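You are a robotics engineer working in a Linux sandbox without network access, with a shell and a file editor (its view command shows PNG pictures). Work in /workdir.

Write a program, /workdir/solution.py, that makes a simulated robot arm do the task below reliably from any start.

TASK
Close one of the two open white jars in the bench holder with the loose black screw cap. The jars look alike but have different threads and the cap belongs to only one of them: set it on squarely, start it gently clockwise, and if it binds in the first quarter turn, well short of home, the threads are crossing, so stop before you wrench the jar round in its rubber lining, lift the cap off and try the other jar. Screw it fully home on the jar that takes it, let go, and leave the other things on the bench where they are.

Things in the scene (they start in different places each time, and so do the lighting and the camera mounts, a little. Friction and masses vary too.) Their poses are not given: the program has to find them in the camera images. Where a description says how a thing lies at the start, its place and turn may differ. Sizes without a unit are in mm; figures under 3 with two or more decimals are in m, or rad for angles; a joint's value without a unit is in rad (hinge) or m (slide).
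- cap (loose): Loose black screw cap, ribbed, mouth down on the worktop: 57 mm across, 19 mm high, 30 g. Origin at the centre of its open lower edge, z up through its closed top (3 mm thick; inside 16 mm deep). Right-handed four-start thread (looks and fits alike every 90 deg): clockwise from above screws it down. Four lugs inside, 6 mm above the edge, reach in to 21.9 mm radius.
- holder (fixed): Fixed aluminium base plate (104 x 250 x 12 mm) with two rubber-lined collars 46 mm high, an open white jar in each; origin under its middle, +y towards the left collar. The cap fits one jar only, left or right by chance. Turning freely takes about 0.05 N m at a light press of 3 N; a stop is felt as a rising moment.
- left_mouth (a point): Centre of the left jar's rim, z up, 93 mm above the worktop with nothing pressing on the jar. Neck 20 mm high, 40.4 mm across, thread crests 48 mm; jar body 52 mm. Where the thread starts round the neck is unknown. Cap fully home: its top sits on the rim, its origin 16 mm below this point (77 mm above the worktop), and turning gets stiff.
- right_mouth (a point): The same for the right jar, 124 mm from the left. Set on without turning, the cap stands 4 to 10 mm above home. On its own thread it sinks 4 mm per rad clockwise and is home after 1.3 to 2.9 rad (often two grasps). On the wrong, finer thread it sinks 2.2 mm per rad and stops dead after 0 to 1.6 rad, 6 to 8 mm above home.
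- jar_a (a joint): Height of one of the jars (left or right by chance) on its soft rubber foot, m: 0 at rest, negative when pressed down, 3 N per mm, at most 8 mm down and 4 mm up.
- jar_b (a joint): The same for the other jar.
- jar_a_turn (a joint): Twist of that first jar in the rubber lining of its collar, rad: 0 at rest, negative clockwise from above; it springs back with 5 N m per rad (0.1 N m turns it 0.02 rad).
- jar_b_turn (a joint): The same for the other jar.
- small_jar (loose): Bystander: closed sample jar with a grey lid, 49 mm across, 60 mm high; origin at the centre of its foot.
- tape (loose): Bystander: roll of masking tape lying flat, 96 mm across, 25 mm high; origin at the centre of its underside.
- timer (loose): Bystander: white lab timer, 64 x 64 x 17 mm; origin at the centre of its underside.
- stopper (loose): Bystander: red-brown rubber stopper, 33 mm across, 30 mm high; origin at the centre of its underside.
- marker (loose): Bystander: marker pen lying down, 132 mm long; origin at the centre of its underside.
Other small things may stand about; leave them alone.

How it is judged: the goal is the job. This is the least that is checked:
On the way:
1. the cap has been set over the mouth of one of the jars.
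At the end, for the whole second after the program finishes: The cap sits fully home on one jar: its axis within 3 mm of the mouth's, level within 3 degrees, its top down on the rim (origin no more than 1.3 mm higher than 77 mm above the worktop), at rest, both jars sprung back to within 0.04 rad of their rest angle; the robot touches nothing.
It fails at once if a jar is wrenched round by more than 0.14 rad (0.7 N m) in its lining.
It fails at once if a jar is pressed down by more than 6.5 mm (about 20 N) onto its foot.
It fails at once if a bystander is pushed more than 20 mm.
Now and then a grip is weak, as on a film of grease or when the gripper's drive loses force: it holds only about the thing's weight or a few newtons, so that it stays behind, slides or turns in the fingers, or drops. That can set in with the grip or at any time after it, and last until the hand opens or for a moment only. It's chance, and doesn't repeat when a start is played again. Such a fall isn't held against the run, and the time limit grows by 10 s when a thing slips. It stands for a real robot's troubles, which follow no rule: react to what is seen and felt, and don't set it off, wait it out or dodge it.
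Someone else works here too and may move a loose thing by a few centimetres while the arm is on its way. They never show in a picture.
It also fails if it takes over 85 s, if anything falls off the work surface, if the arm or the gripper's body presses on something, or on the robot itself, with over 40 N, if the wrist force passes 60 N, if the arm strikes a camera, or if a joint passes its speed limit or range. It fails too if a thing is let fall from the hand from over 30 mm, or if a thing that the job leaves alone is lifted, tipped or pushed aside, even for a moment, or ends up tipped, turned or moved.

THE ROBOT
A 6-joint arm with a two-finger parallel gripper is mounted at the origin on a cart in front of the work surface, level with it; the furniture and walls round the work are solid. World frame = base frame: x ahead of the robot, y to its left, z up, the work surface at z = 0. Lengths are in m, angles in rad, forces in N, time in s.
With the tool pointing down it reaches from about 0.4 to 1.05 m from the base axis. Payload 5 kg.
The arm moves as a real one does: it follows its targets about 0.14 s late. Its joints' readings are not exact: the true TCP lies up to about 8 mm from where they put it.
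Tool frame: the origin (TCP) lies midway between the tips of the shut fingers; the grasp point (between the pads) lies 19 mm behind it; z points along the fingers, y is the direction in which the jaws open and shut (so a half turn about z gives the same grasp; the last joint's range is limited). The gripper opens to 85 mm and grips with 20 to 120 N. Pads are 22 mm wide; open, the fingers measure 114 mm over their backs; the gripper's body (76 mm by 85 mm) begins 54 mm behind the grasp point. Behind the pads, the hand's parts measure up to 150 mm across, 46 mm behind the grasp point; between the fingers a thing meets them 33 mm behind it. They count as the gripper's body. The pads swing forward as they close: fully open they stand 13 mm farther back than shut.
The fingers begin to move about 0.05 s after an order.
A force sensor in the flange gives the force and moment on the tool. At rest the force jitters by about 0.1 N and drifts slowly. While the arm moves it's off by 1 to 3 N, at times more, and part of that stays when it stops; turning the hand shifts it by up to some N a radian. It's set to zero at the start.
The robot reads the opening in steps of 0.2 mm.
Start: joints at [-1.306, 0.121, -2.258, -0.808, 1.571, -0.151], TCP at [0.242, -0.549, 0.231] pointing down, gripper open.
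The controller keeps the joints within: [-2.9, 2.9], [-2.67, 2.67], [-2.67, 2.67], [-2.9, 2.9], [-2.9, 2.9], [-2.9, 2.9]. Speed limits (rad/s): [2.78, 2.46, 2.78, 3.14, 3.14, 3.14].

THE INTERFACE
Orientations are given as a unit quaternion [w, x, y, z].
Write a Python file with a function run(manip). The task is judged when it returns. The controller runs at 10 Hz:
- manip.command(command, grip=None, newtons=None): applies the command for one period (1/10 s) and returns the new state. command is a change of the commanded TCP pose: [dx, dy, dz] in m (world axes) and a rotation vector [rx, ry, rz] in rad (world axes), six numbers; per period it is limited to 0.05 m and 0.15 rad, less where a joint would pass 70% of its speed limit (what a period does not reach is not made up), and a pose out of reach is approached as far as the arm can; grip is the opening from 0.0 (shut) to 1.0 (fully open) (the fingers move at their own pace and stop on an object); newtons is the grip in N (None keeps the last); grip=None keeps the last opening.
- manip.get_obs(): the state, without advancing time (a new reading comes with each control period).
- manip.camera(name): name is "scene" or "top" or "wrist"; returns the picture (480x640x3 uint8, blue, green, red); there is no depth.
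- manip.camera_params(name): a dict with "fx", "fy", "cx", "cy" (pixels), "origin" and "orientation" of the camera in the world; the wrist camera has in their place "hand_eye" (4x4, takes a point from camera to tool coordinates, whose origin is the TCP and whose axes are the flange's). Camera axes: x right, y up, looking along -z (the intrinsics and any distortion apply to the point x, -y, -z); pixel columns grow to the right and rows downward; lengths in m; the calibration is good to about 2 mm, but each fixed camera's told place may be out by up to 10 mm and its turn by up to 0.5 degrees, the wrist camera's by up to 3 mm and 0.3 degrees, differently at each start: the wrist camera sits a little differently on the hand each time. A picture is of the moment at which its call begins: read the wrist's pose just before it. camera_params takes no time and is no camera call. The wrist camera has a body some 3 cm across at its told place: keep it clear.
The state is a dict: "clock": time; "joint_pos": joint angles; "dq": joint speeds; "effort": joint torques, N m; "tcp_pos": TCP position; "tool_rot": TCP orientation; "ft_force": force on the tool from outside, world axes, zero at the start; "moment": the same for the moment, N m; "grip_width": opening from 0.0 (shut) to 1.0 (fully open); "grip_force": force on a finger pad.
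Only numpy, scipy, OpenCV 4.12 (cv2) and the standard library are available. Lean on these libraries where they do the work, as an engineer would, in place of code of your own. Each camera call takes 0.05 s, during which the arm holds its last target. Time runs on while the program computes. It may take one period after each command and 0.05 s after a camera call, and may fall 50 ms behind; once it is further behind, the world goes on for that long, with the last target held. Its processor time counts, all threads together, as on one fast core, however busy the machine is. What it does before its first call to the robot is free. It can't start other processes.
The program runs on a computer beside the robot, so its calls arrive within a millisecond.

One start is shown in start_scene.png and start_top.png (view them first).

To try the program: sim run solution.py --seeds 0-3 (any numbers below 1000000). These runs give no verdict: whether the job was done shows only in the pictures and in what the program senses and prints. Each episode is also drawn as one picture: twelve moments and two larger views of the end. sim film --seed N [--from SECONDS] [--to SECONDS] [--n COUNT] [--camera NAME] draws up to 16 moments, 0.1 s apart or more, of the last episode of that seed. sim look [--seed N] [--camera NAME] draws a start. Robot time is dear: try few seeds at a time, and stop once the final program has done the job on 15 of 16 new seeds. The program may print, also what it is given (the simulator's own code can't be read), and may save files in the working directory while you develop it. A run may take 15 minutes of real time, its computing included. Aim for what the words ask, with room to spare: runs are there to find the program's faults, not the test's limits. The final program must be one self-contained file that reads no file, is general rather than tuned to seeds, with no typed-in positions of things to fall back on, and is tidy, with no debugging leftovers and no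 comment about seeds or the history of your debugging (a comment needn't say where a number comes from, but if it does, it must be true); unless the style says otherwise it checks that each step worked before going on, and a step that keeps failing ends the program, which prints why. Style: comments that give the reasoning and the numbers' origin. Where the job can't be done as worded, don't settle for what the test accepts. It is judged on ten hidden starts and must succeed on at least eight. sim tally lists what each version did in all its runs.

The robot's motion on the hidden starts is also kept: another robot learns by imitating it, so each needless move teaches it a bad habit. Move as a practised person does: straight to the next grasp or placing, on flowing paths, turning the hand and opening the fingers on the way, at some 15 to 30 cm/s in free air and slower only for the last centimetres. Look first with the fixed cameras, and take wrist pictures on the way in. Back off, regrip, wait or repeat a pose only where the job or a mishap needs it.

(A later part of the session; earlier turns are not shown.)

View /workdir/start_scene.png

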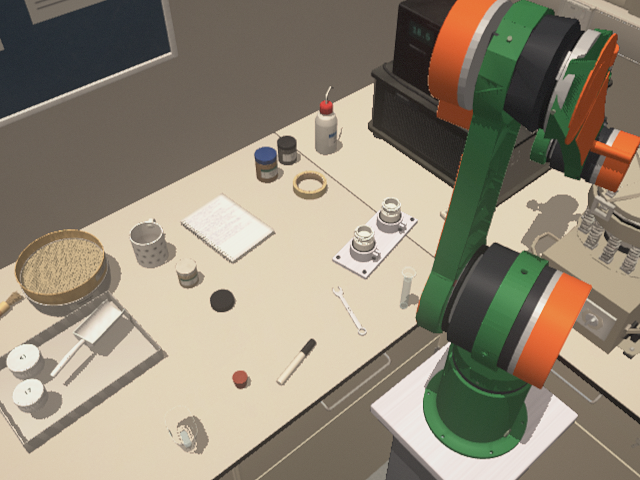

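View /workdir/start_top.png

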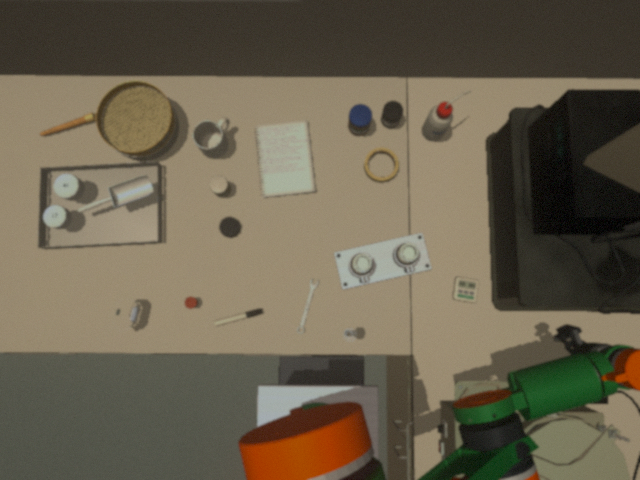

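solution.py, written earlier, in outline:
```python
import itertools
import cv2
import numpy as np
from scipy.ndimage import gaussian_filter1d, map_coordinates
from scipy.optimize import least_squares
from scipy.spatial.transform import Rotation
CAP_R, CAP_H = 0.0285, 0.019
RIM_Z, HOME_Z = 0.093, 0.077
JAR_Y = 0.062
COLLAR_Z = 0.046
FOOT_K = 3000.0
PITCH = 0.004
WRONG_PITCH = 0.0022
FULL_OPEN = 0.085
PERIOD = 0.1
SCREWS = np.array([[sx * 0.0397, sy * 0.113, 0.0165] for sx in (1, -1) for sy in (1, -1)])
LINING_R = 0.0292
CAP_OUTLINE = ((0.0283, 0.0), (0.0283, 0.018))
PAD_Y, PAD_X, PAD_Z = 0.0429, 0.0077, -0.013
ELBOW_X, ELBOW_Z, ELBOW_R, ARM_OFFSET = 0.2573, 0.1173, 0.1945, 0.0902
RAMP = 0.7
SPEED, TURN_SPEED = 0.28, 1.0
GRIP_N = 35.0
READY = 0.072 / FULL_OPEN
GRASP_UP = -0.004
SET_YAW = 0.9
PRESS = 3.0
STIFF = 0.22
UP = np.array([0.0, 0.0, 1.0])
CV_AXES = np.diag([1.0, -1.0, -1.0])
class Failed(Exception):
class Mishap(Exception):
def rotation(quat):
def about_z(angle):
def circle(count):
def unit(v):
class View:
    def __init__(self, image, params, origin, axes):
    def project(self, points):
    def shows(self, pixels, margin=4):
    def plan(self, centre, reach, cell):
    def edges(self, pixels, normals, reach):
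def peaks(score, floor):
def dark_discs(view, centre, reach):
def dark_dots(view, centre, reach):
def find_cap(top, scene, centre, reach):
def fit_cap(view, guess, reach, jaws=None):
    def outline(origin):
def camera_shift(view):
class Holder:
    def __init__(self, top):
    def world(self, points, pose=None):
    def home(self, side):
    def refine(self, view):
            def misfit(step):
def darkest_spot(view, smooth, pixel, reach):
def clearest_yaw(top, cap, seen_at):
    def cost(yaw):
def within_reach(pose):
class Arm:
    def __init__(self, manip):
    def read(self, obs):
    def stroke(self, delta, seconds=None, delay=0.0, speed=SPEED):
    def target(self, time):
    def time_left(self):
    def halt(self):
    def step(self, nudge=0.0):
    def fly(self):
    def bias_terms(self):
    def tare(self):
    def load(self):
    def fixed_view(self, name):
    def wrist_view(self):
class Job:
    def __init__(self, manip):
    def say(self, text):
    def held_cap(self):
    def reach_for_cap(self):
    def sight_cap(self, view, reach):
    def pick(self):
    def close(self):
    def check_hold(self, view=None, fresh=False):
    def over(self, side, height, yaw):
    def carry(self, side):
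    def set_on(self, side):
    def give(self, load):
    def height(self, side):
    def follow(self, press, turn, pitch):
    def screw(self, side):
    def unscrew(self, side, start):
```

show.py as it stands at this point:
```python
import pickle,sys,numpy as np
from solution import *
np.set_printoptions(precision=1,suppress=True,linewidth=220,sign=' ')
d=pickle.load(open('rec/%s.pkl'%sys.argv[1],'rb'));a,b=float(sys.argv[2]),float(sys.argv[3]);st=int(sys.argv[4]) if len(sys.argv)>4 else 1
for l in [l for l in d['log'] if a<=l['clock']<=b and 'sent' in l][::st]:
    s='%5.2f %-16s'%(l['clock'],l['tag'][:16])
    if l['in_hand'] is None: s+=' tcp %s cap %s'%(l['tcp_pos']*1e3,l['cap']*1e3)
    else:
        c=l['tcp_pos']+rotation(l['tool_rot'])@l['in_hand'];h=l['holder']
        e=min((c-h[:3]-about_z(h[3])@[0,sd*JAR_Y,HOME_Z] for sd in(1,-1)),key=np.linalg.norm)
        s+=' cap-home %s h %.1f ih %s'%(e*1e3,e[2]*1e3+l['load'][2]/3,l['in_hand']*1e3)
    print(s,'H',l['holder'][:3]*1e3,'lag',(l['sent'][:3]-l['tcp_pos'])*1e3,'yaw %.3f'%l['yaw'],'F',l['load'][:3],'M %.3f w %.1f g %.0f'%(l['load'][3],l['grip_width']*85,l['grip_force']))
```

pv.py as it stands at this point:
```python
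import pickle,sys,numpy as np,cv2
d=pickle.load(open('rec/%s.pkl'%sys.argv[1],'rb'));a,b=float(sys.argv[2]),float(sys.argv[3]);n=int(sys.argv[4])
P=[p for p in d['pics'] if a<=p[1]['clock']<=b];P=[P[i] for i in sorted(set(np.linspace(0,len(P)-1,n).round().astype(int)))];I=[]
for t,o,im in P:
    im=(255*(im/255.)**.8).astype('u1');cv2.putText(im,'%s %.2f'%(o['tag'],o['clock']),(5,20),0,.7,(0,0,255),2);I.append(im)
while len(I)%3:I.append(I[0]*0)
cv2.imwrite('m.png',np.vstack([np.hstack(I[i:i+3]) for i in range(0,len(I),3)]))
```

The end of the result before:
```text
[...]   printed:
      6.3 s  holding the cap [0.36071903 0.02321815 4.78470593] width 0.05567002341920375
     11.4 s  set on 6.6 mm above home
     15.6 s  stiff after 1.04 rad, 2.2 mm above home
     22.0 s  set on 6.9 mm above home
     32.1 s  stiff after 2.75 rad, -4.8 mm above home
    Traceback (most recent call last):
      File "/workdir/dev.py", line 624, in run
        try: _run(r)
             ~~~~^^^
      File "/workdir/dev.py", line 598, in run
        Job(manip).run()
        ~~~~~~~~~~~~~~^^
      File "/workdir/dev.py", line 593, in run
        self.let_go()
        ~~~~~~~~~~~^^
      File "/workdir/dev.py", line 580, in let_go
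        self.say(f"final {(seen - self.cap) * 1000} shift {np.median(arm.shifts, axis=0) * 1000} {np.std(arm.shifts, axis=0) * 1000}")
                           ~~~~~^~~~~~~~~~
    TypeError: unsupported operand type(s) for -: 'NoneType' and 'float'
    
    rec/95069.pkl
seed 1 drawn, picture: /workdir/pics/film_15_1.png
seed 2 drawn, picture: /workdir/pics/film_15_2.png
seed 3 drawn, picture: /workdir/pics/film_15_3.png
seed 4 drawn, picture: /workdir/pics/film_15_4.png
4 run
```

```bash
cd /workdir; sed -i "s/print(s,'H',l\['holder'\]\[:3\]\*1e3,'lag',(l\['sent'\]\[:3\]-l\['tcp_pos'\])\*1e3,/print(s,'H',l['holder'][:3]*1e3,/" show.py; python3 show.py 62750 5 9; echo; python3 show.py 10599 5.3 24 2|cut -c1-170; python3 pv.py 10599 7.5 24 9
```

View /workdir/m.png

View /workdir/pics/film_15_2.png

```text
 5.00 pick<run         tcp [ 457.5  302.7   51.5] cap [456.7 302.6  -6.6] H [ 591.5 -138.7   -5.4] yaw 1.501 F [-2.9  2.3  0. ] M 0.025 w 71.9 g 0
 5.15 pick<run         tcp [ 457.7  302.5   46.1] cap [456.6 302.6  -6.7] H [ 591.5 -138.7   -5.4] yaw 1.501 F [-2.3  1.6 -0.7] M 0.025 w 71.9 g 0
 5.30 pick<run         tcp [ 457.   302.1   36.2] cap [456.6 302.6  -6.6] H [ 591.5 -138.7   -5.4] yaw 1.500 F [-2.7  2.5  0.2] M 0.027 w 71.9 g 0
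 5.45 pick<run         tcp [ 456.5  301.9   24.7] cap [456.7 302.6  -6.4] H [ 591.5 -138.7   -5.4] yaw 1.500 F [-3.4  3.2  0.4] M 0.025 w 71.9 g 0
 5.55 pick<run         tcp [ 456.3  301.8   16.9] cap [456.7 302.6  -6.4] H [ 591.5 -138.7   -5.4] yaw 1.500 F [-3.7  2.2  0.2] M 0.024 w 71.9 g 0
 5.65 pick<run         tcp [ 456.5  301.9   10.1] cap [456.7 302.6  -6.4] H [ 591.5 -138.7   -5.4] yaw 1.500 F [-3.   2.7 -0. ] M 0.030 w 71.9 g 0
 5.75 pick<run         tcp [ 456.3  301.8    3.7] cap [456.7 302.6  -6.4] H [ 591.5 -138.7   -5.4] yaw 1.500 F [-2.7  1.7 -0.1] M 0.024 w 71.9 g 0
 5.85 pick<run         tcp [456.  301.7  -0.5] cap [456.7 302.6  -6.4] H [ 591.5 -138.7   -5.4] yaw 1.500 F [-3.3  1.7  0.3] M 0.024 w 71.9 g 0
 5.95 close<pick       tcp [456.4 301.9  -1.8] cap [456.7 302.6  -6.4] H [ 591.5 -138.7   -5.4] yaw 1.500 F [-3.4  2.5  0.1] M 0.039 w 71.9 g 0
 6.05 close<pick       tcp [457.1 302.1  -1.5] cap [456.7 302.6  -6.4] H [ 591.5 -138.7   -5.4] yaw 1.500 F [-3.6  2.8  0.6] M 0.031 w 66.3 g 0
 6.15 close<pick       tcp [457.5 302.3  -1.1] cap [456.7 302.6  -6.4] H [ 591.5 -138.7   -5.4] yaw 1.500 F [-7.7  1.  13.8] M 0.046 w 55.7 g 34
 6.30 carry<run        cap-home [-137.6  379.8  -76.6] h -75.5 ih [ 0.5  0.1  4. ] H [ 591.5 -138.7   -5.4] yaw 1.500 F [-3.7  2.1  3.1] M 0.037 w 55.7 g 36
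 6.40 carry<run        cap-home [-137.6  379.8  -76.6] h -74.2 ih [ 0.5  0.1  4. ] H [ 591.5 -138.7   -5.4] yaw 1.500 F [-2.7  2.8  7.3] M 0.024 w 55.7 g 37
 6.50 carry<run        cap-home [-137.8  379.7  -76.4] h -76.6 ih [ 0.5  0.1  4. ] H [ 591.5 -138.7   -5.4] yaw 1.500 F [-3.2  2.  -0.7] M 0.025 w 55.4 g 37
 6.60 carry<run        cap-home [-138.4  379.4  -73.3] h -73.8 ih [ 0.5  0.1  4. ] H [ 591.5 -138.7   -5.4] yaw 1.500 F [-3.6  1.5 -1.5] M 0.030 w 55.4 g 37
 6.70 carry<run        cap-home [-139.1  379.1  -64.7] h -65.5 ih [ 0.5  0.1  4. ] H [ 591.5 -138.7   -5.4] yaw 1.500 F [-2.1  2.4 -2.3] M 0.026 w 56.4 g 12
 6.80 carry<run        cap-home [-139.   379.1  -51.3] h -51.7 ih [ 0.5  0.1  4. ] H [ 591.5 -138.7   -5.4] yaw 1.500 F [-1.1  2.9 -1.3] M 0.017 w 56.6 g 2

 5.35 close<pick       tcp [457.3 178.5  -0.3] cap [457.1 178.9  -5.1] H [543.5 -68.3  -5.9] yaw 0.900 F [-2.5 -0.8 -1.4] M 0.005 w 66.3 g 0
 5.60 carry<run        cap-home [-76.7 185.7 -75.4] h -73.8 ih [ 0.3  0.1  4.4] H [543.5 -68.3  -5.9] yaw 0.900 F [-4.  -1.4  4.9] M 0.016 w 55.7 g 36
 5.80 carry<run        cap-home [-77.  185.6 -75.3] h -75.9 ih [ 0.3  0.1  4.4] H [543.5 -68.3  -5.9] yaw 0.900 F [-2.1 -1.2 -1.7] M -0.000 w 56.8 g 10
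 6.00 carry<run        cap-home [-78.4 185.4 -63.4] h -64.2 ih [ 0.3  0.1  4.4] H [543.5 -68.3  -5.9] yaw 0.900 F [-4.  -0.7 -2.4] M 0.009 w 56.8 g 10
 6.25 carry<run        cap-home [-77.2 185.5 -24.9] h -25.4 ih [ 0.3  0.1  3.9] H [543.5 -68.3  -5.9] yaw 0.900 F [-3.4 -2.6 -1.5] M 0.004 w 56.8 g 10
 6.55 carry<run        cap-home [-71.2 174.5  19. ] h 18.8 ih [ 0.2  0.1  4.1] H [543.5 -68.3  -5.9] yaw 0.901 F [-3.6 -0.1 -0.5] M 0.004 w 56.8 g 10
 6.85 carry<run        cap-home [-53.6 131.2  40.4] h 39.9 ih [ 0.2  0.1  4.2] H [543.5 -68.3  -5.9] yaw 0.901 F [-3.3  0.1 -1.7] M 0.014 w 56.8 g 10
 7.15 carry<run        cap-home [-27.   63.7  35. ] h 34.4 ih [ 0.3  0.1  4. ] H [544.8 -69.6  -3. ] yaw 0.898 F [-1.8 -0.5 -1.8] M 0.002 w 56.8 g 10
 7.45 carry<run        cap-home [-6.7 15.  33.9] h 33.4 ih [ 0.3  0.1  4. ] H [544.5 -69.2  -1.3] yaw 0.897 F [-3.2 -0.9 -1.7] M 0.013 w 56.8 g 10
 7.75 carry<run        cap-home [-1.2  0.8 28.8] h 28.5 ih [ 0.2  0.2  4.1] H [544.8 -69.6  -2. ] yaw 0.900 F [-2.7 -1.3 -0.9] M 0.007 w 56.8 g 10
 8.05 carry<run        cap-home [-0.4  0.6 25.1] h 24.7 ih [ 0.3  0.2  4.1] H [544.9 -69.7  -2.7] yaw 0.901 F [-3.2 -0.8 -1. ] M 0.007 w 56.8 g 10
 8.35 carry<run        cap-home [-0.3  0.1 22.2] h 21.9 ih [ 0.2  0.2  4.1] H [545.  -69.7  -2.9] yaw 0.900 F [-3.  -1.2 -1. ] M 0.005 w 56.8 g 10
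 8.60 set_on<run       cap-home [ 0.2 -0.1 22.9] h 22.4 ih [ 0.2  0.2  4.1] H [545.  -69.8  -3.1] yaw 0.900 F [-2.8 -1.  -1.5] M 0.007 w 56.8 g 10
 8.80 set_on<run       cap-home [ 0.2 -0.3 22.4] h 22.3 ih [ 0.2  0.2  4.1] H [545.  -69.8  -3.1] yaw 0.900 F [-0.1  0.5 -0.1] M 0.006 w 56.8 g 10
 9.00 set_on<run       cap-home [ 0.1 -0.2 20.6] h 20.6 ih [ 0.2  0.2  4.1] H [545.  -69.8  -3.1] yaw 0.900 F [ 0.8  0.  -0.1] M 0.010 w 56.8 g 10
 9.20 set_on<run       cap-home [-0.3 -0.2 18.1] h 18.1 ih [ 0.2  0.2  4.1] H [545.  -69.8  -3.1] yaw 0.900 F [-0.2  0.1  0.1] M 0.001 w 56.8 g 10
 9.40 set_on<run       cap-home [ 0.  -0.2 16.5] h 16.6 ih [ 0.2  0.2  4.1] H [545.  -69.8  -3.1] yaw 0.900 F [-0.5 -0.1  0.3] M 0.004 w 56.8 g 10
 9.60 set_on<run       cap-home [ 0.1 -0.2 14.5] h 14.7 ih [ 0.2  0.2  4.1] H [545.  -69.8  -3.1] yaw 0.900 F [-0.2 -0.   0.7] M 0.004 w 56.8 g 10
 9.80 set_on<run       cap-home [-0.  -0.1 12.4] h 12.6 ih [ 0.2  0.2  4.1] H [545.  -69.8  -3.1] yaw 0.900 F [ 0.   0.1  0.6] M 0.004 w 56.8 g 10
10.00 set_on<run       cap-home [  0.    0.2  10.4] h 10.6 ih [ 0.2  0.2  4.1] H [545.  -69.8  -3.1] yaw 0.900 F [ 0.1 -0.   0.6] M 0.008 w 56.8 g 10
10.20 set_on<run       cap-home [ 0.   0.2  8.4] h 8.7 ih [ 0.2  0.2  4.1] H [545.  -69.8  -3.1] yaw 0.900 F [ 0.  -0.3  0.8] M -0.003 w 56.8 g 10
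10.40 set_on<run       cap-home [ 0.1  0.2  6.5] h 6.8 ih [ 0.2  0.2  4.1] H [545.  -69.8  -3.1] yaw 0.900 F [-0.2  0.2  1. ] M 0.005 w 56.8 g 10
10.60 follow<set_on    cap-home [-0.   0.2  4.5] h 5.1 ih [ 0.2  0.2  4.1] H [545.  -69.8  -3.1] yaw 0.900 F [-0.1  0.2  1.8] M 0.006 w 57.1 g 10
10.80 follow<set_on    cap-home [ 0.   0.2  4.6] h 5.0 ih [ 0.2  0.2  4.1] H [545.  -69.8  -3.1] yaw 0.900 F [ 0.  -0.   1.2] M 0.007 w 57.1 g 10
11.05 follow<screw     cap-home [ 0.1  0.2  4.7] h 5.0 ih [ 0.2  0.2  4.1] H [545.  -69.8  -3.1] yaw 0.898 F [ 0.4 -0.3  1. ] M 0.010 w 57.1 g 10
11.25 follow<screw     cap-home [ 0.1  0.2  4.5] h 4.8 ih [ 0.2  0.2  4.1] H [545.  -69.8  -3.1] yaw 0.847 F [-0.9  0.9  0.9] M 0.019 w 57.1 g 9
11.45 follow<screw     cap-home [-0.1  0.2  3.9] h 4.1 ih [ 0.2  0.2  4.1] H [545.  -69.8  -3.1] yaw 0.789 F [-0.6  1.   0.6] M 0.014 w 56.4 g 9
11.65 follow<screw     cap-home [-0.2  0.1  3.1] h 3.6 ih [ 0.2  0.2  4.1] H [545.  -69.8  -3.1] yaw 0.729 F [ 0.7  0.5  1.4] M 0.016 w 56.4 g 10
11.90 follow<screw     cap-home [ 0.   0.   2.4] h 2.6 ih [ 0.2  0.2  4.1] H [545.  -69.8  -3.1] yaw 0.668 F [ 0.4  0.9  0.6] M 0.017 w 56.4 g 10
12.10 follow<screw     cap-home [ 0.   0.   1.6] h 2.9 ih [ 0.2  0.2  4.1] H [545.  -69.8  -3.1] yaw 0.607 F [ 0.3  0.8  3.8] M 0.090 w 55.7 g 42
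12.30 follow<screw     cap-home [ 0.1 -0.   1.4] h 2.9 ih [ 0.2  0.2  4.1] H [545.  -69.8  -3.1] yaw 0.548 F [ 1.2  1.6  4.4] M 0.218 w 55.7 g 42
12.50 follow<screw     cap-home [ 0.2 -0.   1.5] h 2.7 ih [ 0.2  0.2  4.1] H [545.  -69.8  -3.1] yaw 0.498 F [ 2.4  2.3  3.8] M 0.301 w 55.7 g 42
12.75 follow<unscrew   cap-home [ 1.8  1.1  7.2] h 8.6 ih [ 2.4  0.1 -1.8] H [545.  -69.8  -3.1] yaw 0.544 F [ 2.5  1.4  4.1] M 0.141 w 55.7 g 42
12.95 follow<unscrew   cap-home [ 1.6  1.4  8. ] h 8.7 ih [ 2.4  0.1 -1.8] H [545.  -69.8  -3.1] yaw 0.676 F [ 1.8  1.2  2.2] M -0.018 w 55.7 g 42
13.15 follow<unscrew   cap-home [ 1.4  1.5  8.6] h 8.9 ih [ 2.4  0.1 -1.8] H [545.  -69.8  -3.1] yaw 0.830 F [ 1.3  0.5  1. ] M -0.014 w 55.7 g 42
13.35 follow<unscrew   cap-home [ 1.2  1.4  9.2] h 9.2 ih [ 2.4  0.1 -1.8] H [545.  -69.8  -3.1] yaw 0.894 F [ 0.4  0.6  0.1] M -0.004 w 55.7 g 42
13.55 follow<unscrew   cap-home [  1.8   1.3  11.3] h 11.2 ih [ 2.4  0.1 -1.8] H [545.  -69.8  -3.1] yaw 0.899 F [ 0.1  0.4 -0.3] M 0.005 w 55.7 g 42
13.75 follow<unscrew   cap-home [  2.    1.2  12.9] h 12.9 ih [ 2.4  0.1 -1.8] H [545.  -69.8  -3.1] yaw 0.900 F [-0.3 -0.2  0.2] M 0.005 w 55.7 g 42
13.95 carry<run        cap-home [  2.5   1.1  15.3] h 15.4 ih [ 2.4  0.1 -1.8] H [545.  -69.8  -3.1] yaw 0.900 F [-0.   0.5  0. ] M 0.011 w 55.7 g 42
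14.15 carry<run        cap-home [  2.3   1.1  18.8] h 18.7 ih [ 2.4  0.1 -1.8] H [545.  -69.8  -3.1] yaw 0.900 F [-0.7  0.4 -0.2] M 0.018 w 55.7 g 42
14.35 carry<run        cap-home [ 2.5 -2.2 25.6] h 25.5 ih [ 2.4  0.1 -1.8] H [545.  -69.8  -3.1] yaw 0.901 F [ 0.8  0.6 -0.3] M 0.005 w 55.7 g 42
14.65 carry<run        cap-home [  5.5 -30.6  33.3] h 33.4 ih [ 2.5 -0.2 -2.1] H [545.  -69.8  -3.1] yaw 0.899 F [-0.2  0.8  0.2] M 0.003 w 55.7 g 42
14.95 carry<run        cap-home [-4.1 39.8 39.3] h 39.3 ih [ 2.2 -0.1 -1.7] H [544.6 -69.8  -4.6] yaw 0.897 F [-0.9 -0.3 -0.2] M 0.008 w 55.7 g 42
15.25 carry<run        cap-home [-0.1  5.  36. ] h 36.5 ih [ 2.4 -0.2 -2. ] H [544.6 -69.5  -5.3] yaw 0.898 F [ 0.2 -0.3  1.5] M -0.002 w 55.7 g 42
15.55 carry<run        cap-home [-0.   0.4 28.7] h 28.7 ih [ 2.5 -0.3 -2. ] H [544.7 -69.5  -4.9] yaw 0.901 F [ 0.8  0.3 -0.1] M 0.005 w 55.7 g 42
15.80 set_on<run       cap-home [-0.1  0.1 23.5] h 23.7 ih [ 2.4 -0.2 -1.9] H [544.7 -69.5  -4.9] yaw 0.901 F [ 1.1 -0.2  0.6] M -0.002 w 55.7 g 42
16.00 set_on<run       cap-home [-0.1 -0.4 21.7] h 21.7 ih [ 2.4 -0.2 -1.9] H [544.7 -69.5  -4.9] yaw 0.900 F [ 0.1 -0.5  0.2] M -0.004 w 55.7 g 42
16.20 set_on<run       cap-home [ 0.4 -0.7 21.1] h 21.2 ih [ 2.4 -0.2 -1.9] H [544.7 -69.5  -4.9] yaw 0.900 F [-0.3 -0.3  0.1] M -0.002 w 55.7 g 42
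16.40 set_on<run       cap-home [-0.1 -0.4 18.2] h 18.2 ih [ 2.4 -0.2 -1.9] H [544.7 -69.5  -4.9] yaw 0.900 F [-0.8 -0.5  0.1] M 0.001 w 55.7 g 42
16.60 set_on<run       cap-home [-0.2 -0.4 16.2] h 16.0 ih [ 2.4 -0.2 -1.9] H [544.7 -69.5  -4.9] yaw 0.900 F [-0.7  0.8 -0.6] M -0.002 w 55.7 g 42
16.80 set_on<run       cap-home [ 0.  -0.2 14.4] h 14.1 ih [ 2.4 -0.2 -1.9] H [544.7 -69.5  -4.9] yaw 0.900 F [-0.7  0.  -0.9] M 0.008 w 55.7 g 42
17.00 follow<set_on    cap-home [  0.1   0.1  12.4] h 13.1 ih [ 2.4 -0.2 -1.9] H [544.7 -69.5  -4.9] yaw 0.900 F [-0.8  0.2  2.2] M 0.007 w 55.7 g 42
17.20 follow<set_on    cap-home [  0.1   0.2  11.3] h 12.8 ih [ 2.4 -0.2 -1.9] H [544.7 -69.5  -4.9] yaw 0.900 F [ 0.1  0.7  4.5] M -0.001 w 55.7 g 43
17.40 follow<screw     cap-home [  0.3   0.2  12.3] h 13.0 ih [ 2.4 -0.2 -1.9] H [544.7 -69.5  -4.9] yaw 0.900 F [-0.8  0.6  1.9] M 0.011 w 55.7 g 42
17.65 follow<screw     cap-home [  0.5   0.1  12.7] h 12.9 ih [ 2.4 -0.2 -1.9] H [544.7 -69.5  -4.9] yaw 0.871 F [-0.   0.2  0.8] M 0.008 w 55.7 g 42
17.85 follow<screw     cap-home [  0.6   0.1  12.7] h 12.8 ih [ 2.4 -0.2 -1.9] H [544.7 -69.5  -4.9] yaw 0.818 F [-0.8  1.6  0.4] M 0.010 w 55.7 g 42
18.05 follow<screw     cap-home [  0.5   0.1  12.6] h 12.5 ih [ 2.4 -0.2 -1.9] H [544.7 -69.5  -4.9] yaw 0.758 F [-0.8 -0.4 -0.4] M 0.005 w 55.7 g 42
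18.25 follow<screw     cap-home [  0.3   0.1  12.2] h 12.3 ih [ 2.4 -0.2 -1.9] H [544.7 -69.5  -4.9] yaw 0.699 F [ 0.5  0.2  0.4] M 0.007 w 55.7 g 42
18.50 follow<screw     cap-home [  0.2   0.2  11.5] h 11.9 ih [ 2.4 -0.2 -1.9] H [544.7 -69.5  -4.9] yaw 0.633 F [ 0.6  0.2  1.1] M 0.003 w 55.7 g 42
18.70 follow<screw     cap-home [  0.2   0.2  11. ] h 11.4 ih [ 2.4 -0.2 -1.9] H [544.7 -69.5  -4.9] yaw 0.578 F [-0.9  2.1  1.3] M 0.016 w 55.7 g 42
18.90 follow<screw     cap-home [  0.1   0.2  10.3] h 11.3 ih [ 2.4 -0.2 -1.9] H [544.7 -69.5  -4.9] yaw 0.519 F [ 0.2  1.3  3. ] M 0.012 w 55.7 g 42
19.10 follow<screw     cap-home [ 0.1  0.2  9.8] h 10.9 ih [ 2.4 -0.2 -1.9] H [544.7 -69.5  -4.9] yaw 0.459 F [-0.2  1.4  3.2] M 0.022 w 55.7 g 42
19.35 follow<screw     cap-home [ 0.1  0.3  9.4] h 10.9 ih [ 2.4 -0.2 -1.9] H [544.7 -69.5  -4.9] yaw 0.393 F [-0.4  1.2  4.3] M 0.017 w 55.7 g 42
19.55 follow<screw     cap-home [ 0.1  0.2  9.2] h 10.4 ih [ 2.4 -0.2 -1.9] H [544.7 -69.5  -4.9] yaw 0.338 F [ 1.3  1.   3.4] M 0.003 w 55.7 g 42
19.75 follow<screw     cap-home [ 0.   0.2  9.1] h 10.4 ih [ 2.4 -0.2 -1.9] H [544.7 -69.5  -4.9] yaw 0.278 F [ 0.3  1.5  4. ] M 0.012 w 55.7 g 42
19.95 follow<screw     cap-home [-0.   0.3  8.9] h 10.1 ih [ 2.4 -0.2 -1.9] H [544.7 -69.5  -4.9] yaw 0.219 F [-0.5  2.1  3.5] M 0.030 w 55.7 g 42
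20.20 follow<screw     cap-home [ 0.   0.3  8.7] h 9.8 ih [ 2.4 -0.2 -1.9] H [544.7 -69.5  -4.9] yaw 0.153 F [ 1.   1.4  3.3] M 0.076 w 55.7 g 42
20.40 follow<screw     cap-home [ 0.1  0.3  8.6] h 9.6 ih [ 2.4 -0.2 -1.9] H [544.7 -69.5  -4.9] yaw 0.098 F [ 0.6  2.2  3. ] M 0.247 w 55.7 g 42
20.65 follow<unscrew   cap-home [ 0.1  0.2  8.2] h 9.6 ih [ 2.4 -0.1 -1.8] H [544.7 -69.5  -4.9] yaw 0.104 F [ 1.8  1.4  4. ] M 0.174 w 55.7 g 43
20.85 follow<unscrew   cap-home [ 0.   0.4  8.2] h 9.6 ih [ 2.4 -0.1 -1.8] H [544.7 -69.5  -4.9] yaw 0.182 F [ 2.4 -0.9  4.1] M -0.046 w 55.7 g 42
21.05 follow<unscrew   cap-home [ 0.   0.7  9.3] h 10.1 ih [ 2.4 -0.1 -1.8] H [544.7 -69.5  -4.9] yaw 0.335 F [ 0.6  0.1  2.6] M -0.041 w 55.7 g 42
21.25 follow<unscrew   cap-home [-0.2  1.  10. ] h 10.9 ih [ 2.4 -0.1 -1.8] H [544.7 -69.5  -4.9] yaw 0.495 F [ 1.2  0.1  2.8] M -0.043 w 55.7 g 42
21.45 follow<unscrew   cap-home [-0.4  1.1 10.7] h 11.7 ih [ 2.4 -0.1 -1.8] H [544.7 -69.5  -4.9] yaw 0.655 F [ 1.2  0.7  3.1] M -0.044 w 55.7 g 42
21.65 follow<unscrew   cap-home [-0.8  1.3 11.2] h 12.2 ih [ 2.4 -0.1 -1.8] H [544.7 -69.5  -4.9] yaw 0.813 F [ 1.7  0.1  3. ] M -0.044 w 55.7 g 42
21.85 follow<unscrew   cap-home [-1.   1.3 12.3] h 12.9 ih [ 2.4 -0.1 -1.8] H [544.7 -69.5  -4.9] yaw 0.894 F [ 2.8 -0.   1.9] M -0.032 w 55.7 g 42
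22.05 let_go<run       cap-home [-0.6  0.6 14.9] h 14.5 ih [ 2.4 -0.1 -1.8] H [544.7 -69.5  -4.9] yaw 0.900 F [ 0.7  0.4 -1.3] M 0.004 w 55.7 g 42
22.25 let_go<run       cap-home [-0.4  0.3 16.1] h 16.0 ih [ 2.4 -0.1 -1.8] H [544.7 -69.5  -4.9] yaw 0.900 F [-0.3  0.1 -0.4] M -0.001 w 75.2 g 0
22.45 let_go<run       cap-home [-0.4  0.3 16. ] h 16.0 ih [ 2.4 -0.1 -1.8] H [544.7 -69.5  -4.9] yaw 0.900 F [-0.6 -0.   0. ] M -0.000 w 84.9 g 0
22.65 let_go<run       cap-home [-0.7  0.3 18.9] h 19.0 ih [ 2.4 -0.1 -1.8] H [544.7 -69.5  -4.9] yaw 0.900 F [-0.1 -0.4  0.1] M 0.000 w 84.9 g 0
22.85 let_go<run       cap-home [ 0.9 -0.3 36.4] h 36.1 ih [ 2.4 -0.1 -1.8] H [544.7 -69.5  -4.9] yaw 0.900 F [ 0.5 -0.3 -0.8] M -0.001 w 84.9 g 0
23.05 let_go<run       cap-home [ 1.4 -0.6 58.8] h 58.8 ih [ 2.4 -0.1 -1.8] H [544.7 -69.5  -4.9] yaw 0.900 F [-0.   0.3  0. ] M 0.003 w 84.9 g 0
23.25 let_go<run       cap-home [ 0.2 -0.1 77.1] h 77.1 ih [ 2.4 -0.1 -1.8] H [544.7 -69.5  -4.9] yaw 0.900 F [ 0.1  0.6 -0.1] M 0.002 w 84.9 g 0
```

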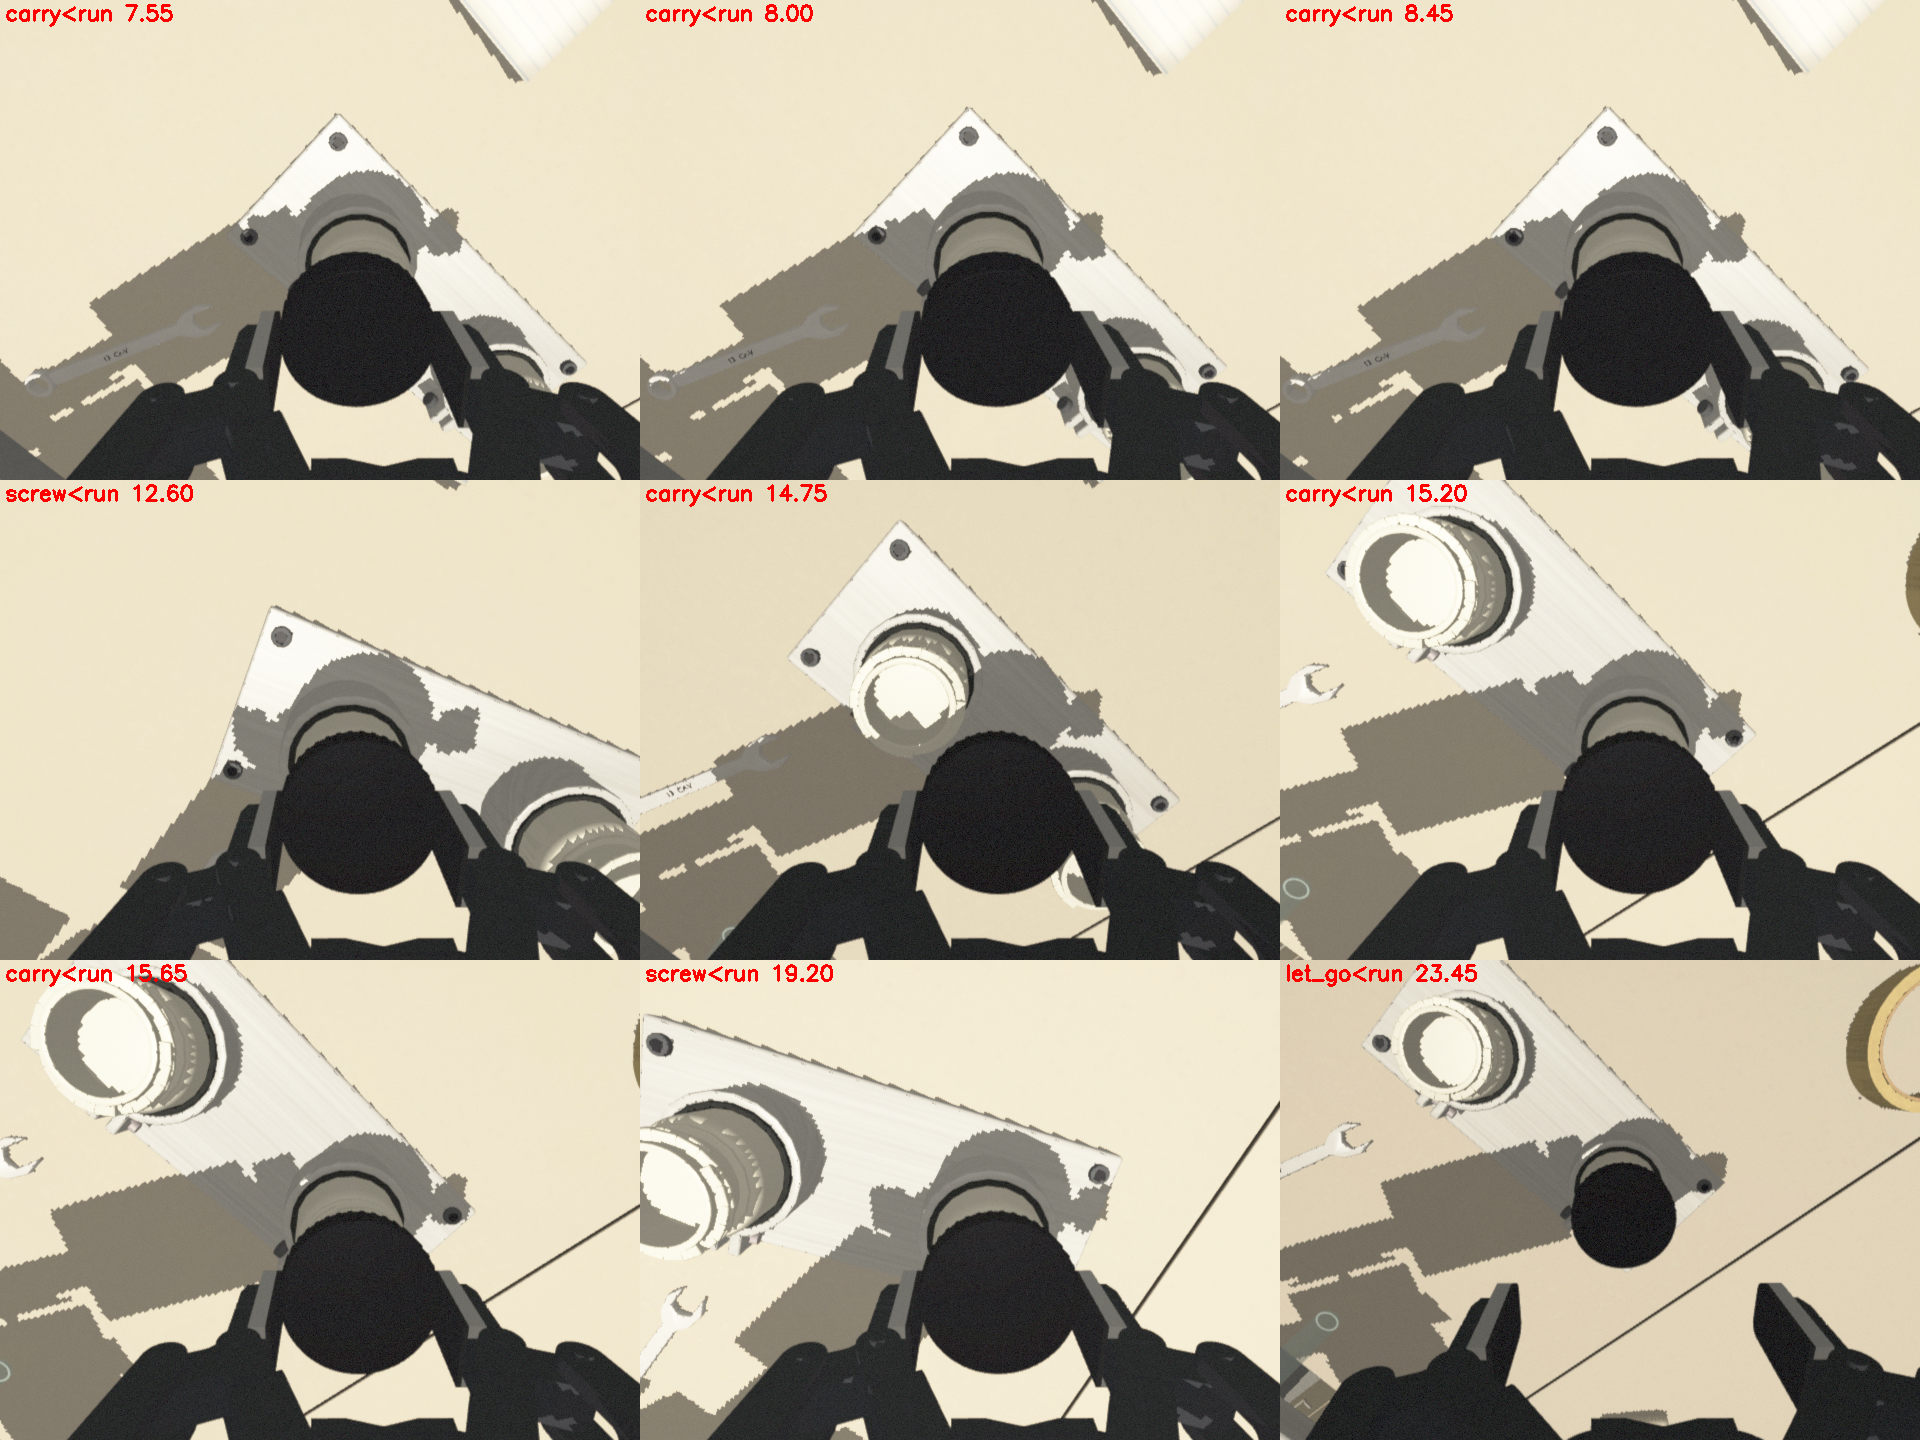

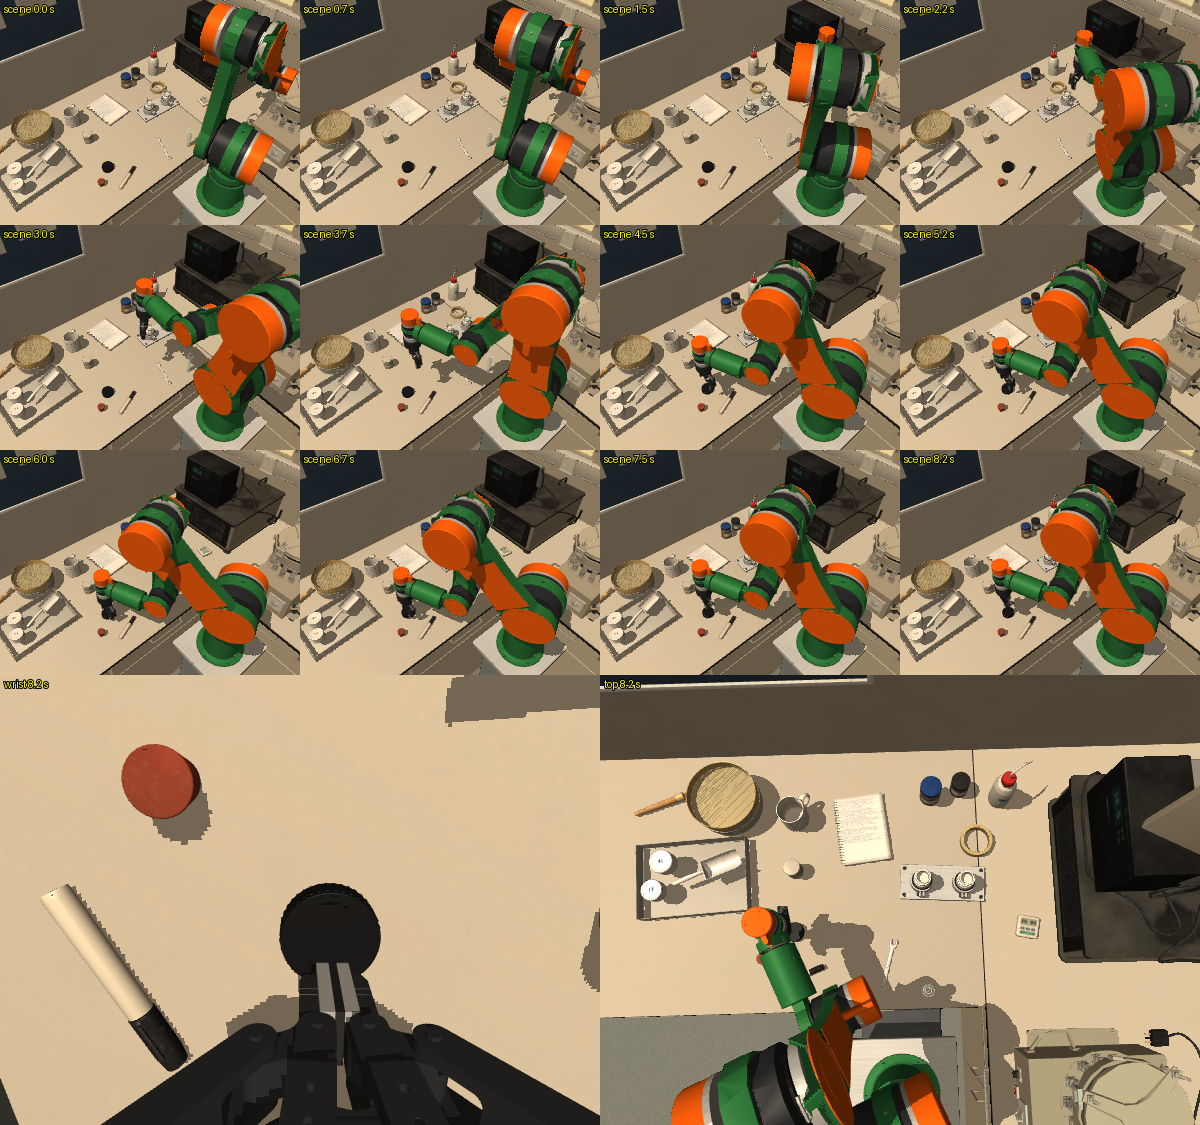

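```bash
cd /workdir; cat > cal3.py <<'E'
from solution import *
import pickle,sys,glob
np.set_printoptions(precision=2,suppress=True,linewidth=220)
names=sys.argv[1:]
runs=[]
radial=np.tile(circle(60),(2,1));side=np.repeat([1,-1],60)
def padpts(g): return np.array([[x,s*g[0],PAD_Z*1e3] for s in(1,-1) for x in np.linspace(-6,3,6)]+[[g[1],s*y,PAD_Z*1e3] for s in(1,-1) for y in np.linspace(45.5,48.5,6)])*1e-3
for n in names:
    d=pickle.load(open('rec/%s.pkl'%n,'rb'));wp=d['P']['wrist'];H=wp['hand_eye'];sh=d['log'][-1]['shift']
    class Hd(Holder):
        def __init__(s):pass
    h=Hd();h.pose=d['log'][-1]['holder'].copy();h.doubt=.002
    fr=[];caps=[];pads=[];held=[]
    for c,o,im in d['pics']:
        if c!='wrist':continue
        R=rotation(o['tool_rot']);v=View(im,wp,o['tcp_pos']+R@(H[:3,3]+sh),R@H[:3,:3])
        if o['grip_width']>.99 and len(pads)<12:
            vt=View(im,wp,H[:3,3]+sh,H[:3,:3]);P=padpts([42.9,7.7]);out=np.repeat([[0,-1,0],[0,1,0],[1,0,0],[1,0,0]],6,axis=0)
            t=unit(vt.project(P+.001*np.cross(out,UP))-vt.project(P));nn=t[:,::-1]*[1,-1];nn*=np.sign(((vt.project(P+.001*out)-vt.project(P))*nn).sum(1))[:,None]
            f,g=vt.edges(vt.project(P),nn,3);pads.append(np.where(g[:,None],f,np.nan));padn=nn
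        if o['tag'].startswith('pick') and o['tcp_pos'][2]<.17:
            c0=fit_cap(v,o['cap'],12)
            if c0 is not None:
                rings=np.vstack([r*circle(120)+z*UP for r,z in CAP_OUTLINE]);N=circle(45)[:,:2];px=v.project(c0+rings);f,g=v.edges(px[(N@px.T).argmax(1)],N,3)
                caps.append((o,f[g],N[g],c0))
            continue
        if min(np.linalg.norm((o['tcp_pos']-h.home(s))[:2]) for s in(1,-1))>.12: continue
        if not h.refine(v):continue
        sm=cv2.GaussianBlur(np.log(v.grey+15),(0,0),2.5)
        S=[(j,darkest_spot(v,sm,p,3)) for j,p in enumerate(v.project(h.world(SCREWS)))];S=[s for s in S if s[1] is not None]
        lin=np.c_[0*side,side*JAR_Y,0*side+COLLAR_Z]+LINING_R*radial;rim=h.world(lin);ow=h.world(lin+.001*radial)-rim;px=v.project(rim);nn=unit(v.project(rim+ow)-px);f,g=v.edges(px,nn,3)
        g&=((unit(ow)*unit(v.origin-rim)).sum(1)>-.05)&(px[:,1]<320)
        if S: fr.append((o,np.array([s[0] for s in S]),np.array([s[1] for s in S]),g,f[g],nn[g]))
    caps=caps[-8:];caps=[c for c in caps if np.linalg.norm((c[3]-caps[-1][3])[:2])<.004]
    runs.append(dict(fr=fr,caps=caps,pads=np.nanmedian(pads,0),padn=padn,x0=np.r_[sh*1e3,0,0,0,h.pose[:3]*1e3,h.pose[3]*100,0,0,caps[-1][3]*1e3]))
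    print(n,len(fr),len(caps))
for r in runs:
    r['R']=np.array([rotation(f[0]['tool_rot']) for f in r['fr']]);r['Rc']=[rotation(c[0]['tool_rot']) for c in r['caps']]
gn='f cx cy sx sy sz rr rz pady padx r0 r1 z1'.split()
g0=np.array([0,0,0,39.7,113,16.5,29.2,46,42.9,7.7,28.3,28.3,18.]);gs=np.array([5,5,5,5,5,10,5,1e-2,1,5,2,2,.5])
C=circle(120)
def rr(g,x,r):
    A=Rotation.from_rotvec(x[3:6]*1e-3).as_matrix()@H[:3,:3]@CV_AXES;t=H[:3,3]+x[:3]*1e-3
    def pr(P,p,R):
        c=((P-p)@R-t)@A;return c[:,:2]/c[:,2:]*(wp['fx']+g[0])+[wp['cx']+g[1],wp['cy']+g[2]]
    T=Rotation.from_rotvec([x[10]*1e-3,x[11]*1e-3,0]).as_matrix();Rh=T@about_z(x[9]/100)
    sw=x[6:9]*1e-3+(np.c_[np.sign(SCREWS[:,:2])*g[3:5],np.ones(4)*g[5]]*1e-3)@Rh.T
    lw=x[6:9]*1e-3+((np.c_[0*side,side*62,0*side+g[7]]+g[6]*radial)*1e-3)@Rh.T
    out=[]
    for (o,j,s,m,f,nn),R in zip(r['fr'],r['R']):
        out+=[(pr(sw[j],o['tcp_pos'],R)-s).ravel(),.4*((pr(lw[m],o['tcp_pos'],R)-f)*nn).sum(1)]
    rings=x[12:15]*1e-3+np.vstack([g[10]*C,g[11]*C+g[12]*UP])*1e-3
    for (o,f,N,_),R in zip(r['caps'],r['Rc']):
        out.append(.4*((pr(rings,o['tcp_pos'],R)@N.T).max(0)-(f*N).sum(1)))
    out.append(np.nan_to_num(((pr(padpts(g[8:10]),0,np.eye(3))-r['pads'])*r['padn']).sum(1)))
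    return np.r_[np.concatenate(out),x[:3]/2*.3,x[3:6]/3*.3,x[10:12]/5*.3]
def res(p): return np.concatenate([(p[:13]-g0)/gs*.3]+[rr(p[:13],p[13+15*i:28+15*i],r) for i,r in enumerate(runs)])
p=np.concatenate([g0]+[r['x0'] for r in runs])
fit=least_squares(res,p,loss='soft_l1',f_scale=.3,max_nfev=25);p=fit.x
print(dict(zip(gn,p[:13].round(2).tolist())),np.median(abs(fit.fun)))
for i,r in enumerate(runs):print(names[i],p[13+15*i:28+15*i],r['x0'][:3])
E
time python3 cal3.py 16674 64965 10599 95069
```

```text
16674 20 8
64965 9 8
10599 22 8
95069 4 8
{'f': -1.07, 'cx': -0.77, 'cy': -0.62, 'sx': 39.75, 'sy': 113.47, 'sz': 17.21, 'rr': 29.26, 'rz': 46.0, 'pady': 42.98, 'padx': 8.34, 'r0': 27.98, 'r1': 27.76, 'z1': 15.83} 0.0853689800473936
16674 [   0.91   -1.51    0.36   -6.34    2.79   -1.23  474.29 -111.72   -2.23  -60.24    4.11    5.8   413.91  169.72    1.03] [ 0.43 -0.15  0.32]
64965 [  0.32   2.13  -0.12  -3.82   3.93   1.6  560.79  -1.69  -3.74  47.57   4.33  12.08 636.67 212.96  -0.43] [-0.01  2.83 -0.11]
10599 [ -1.27  -0.55   0.47  -4.64   5.2   -2.83 545.32 -68.69  -3.21  14.46   8.55   5.7  458.64 181.19   0.67] [-1.41  0.65  0.59]
95069 [ -1.42  -0.18  -3.14  -4.62   4.46   0.81 569.9  -36.52  -3.85  27.35   4.84   7.25 458.05 289.6    0.74] [-1.69  0.72 -3.09]

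real	0m9.701s
user	0m14.949s
sys	0m0.435s
```

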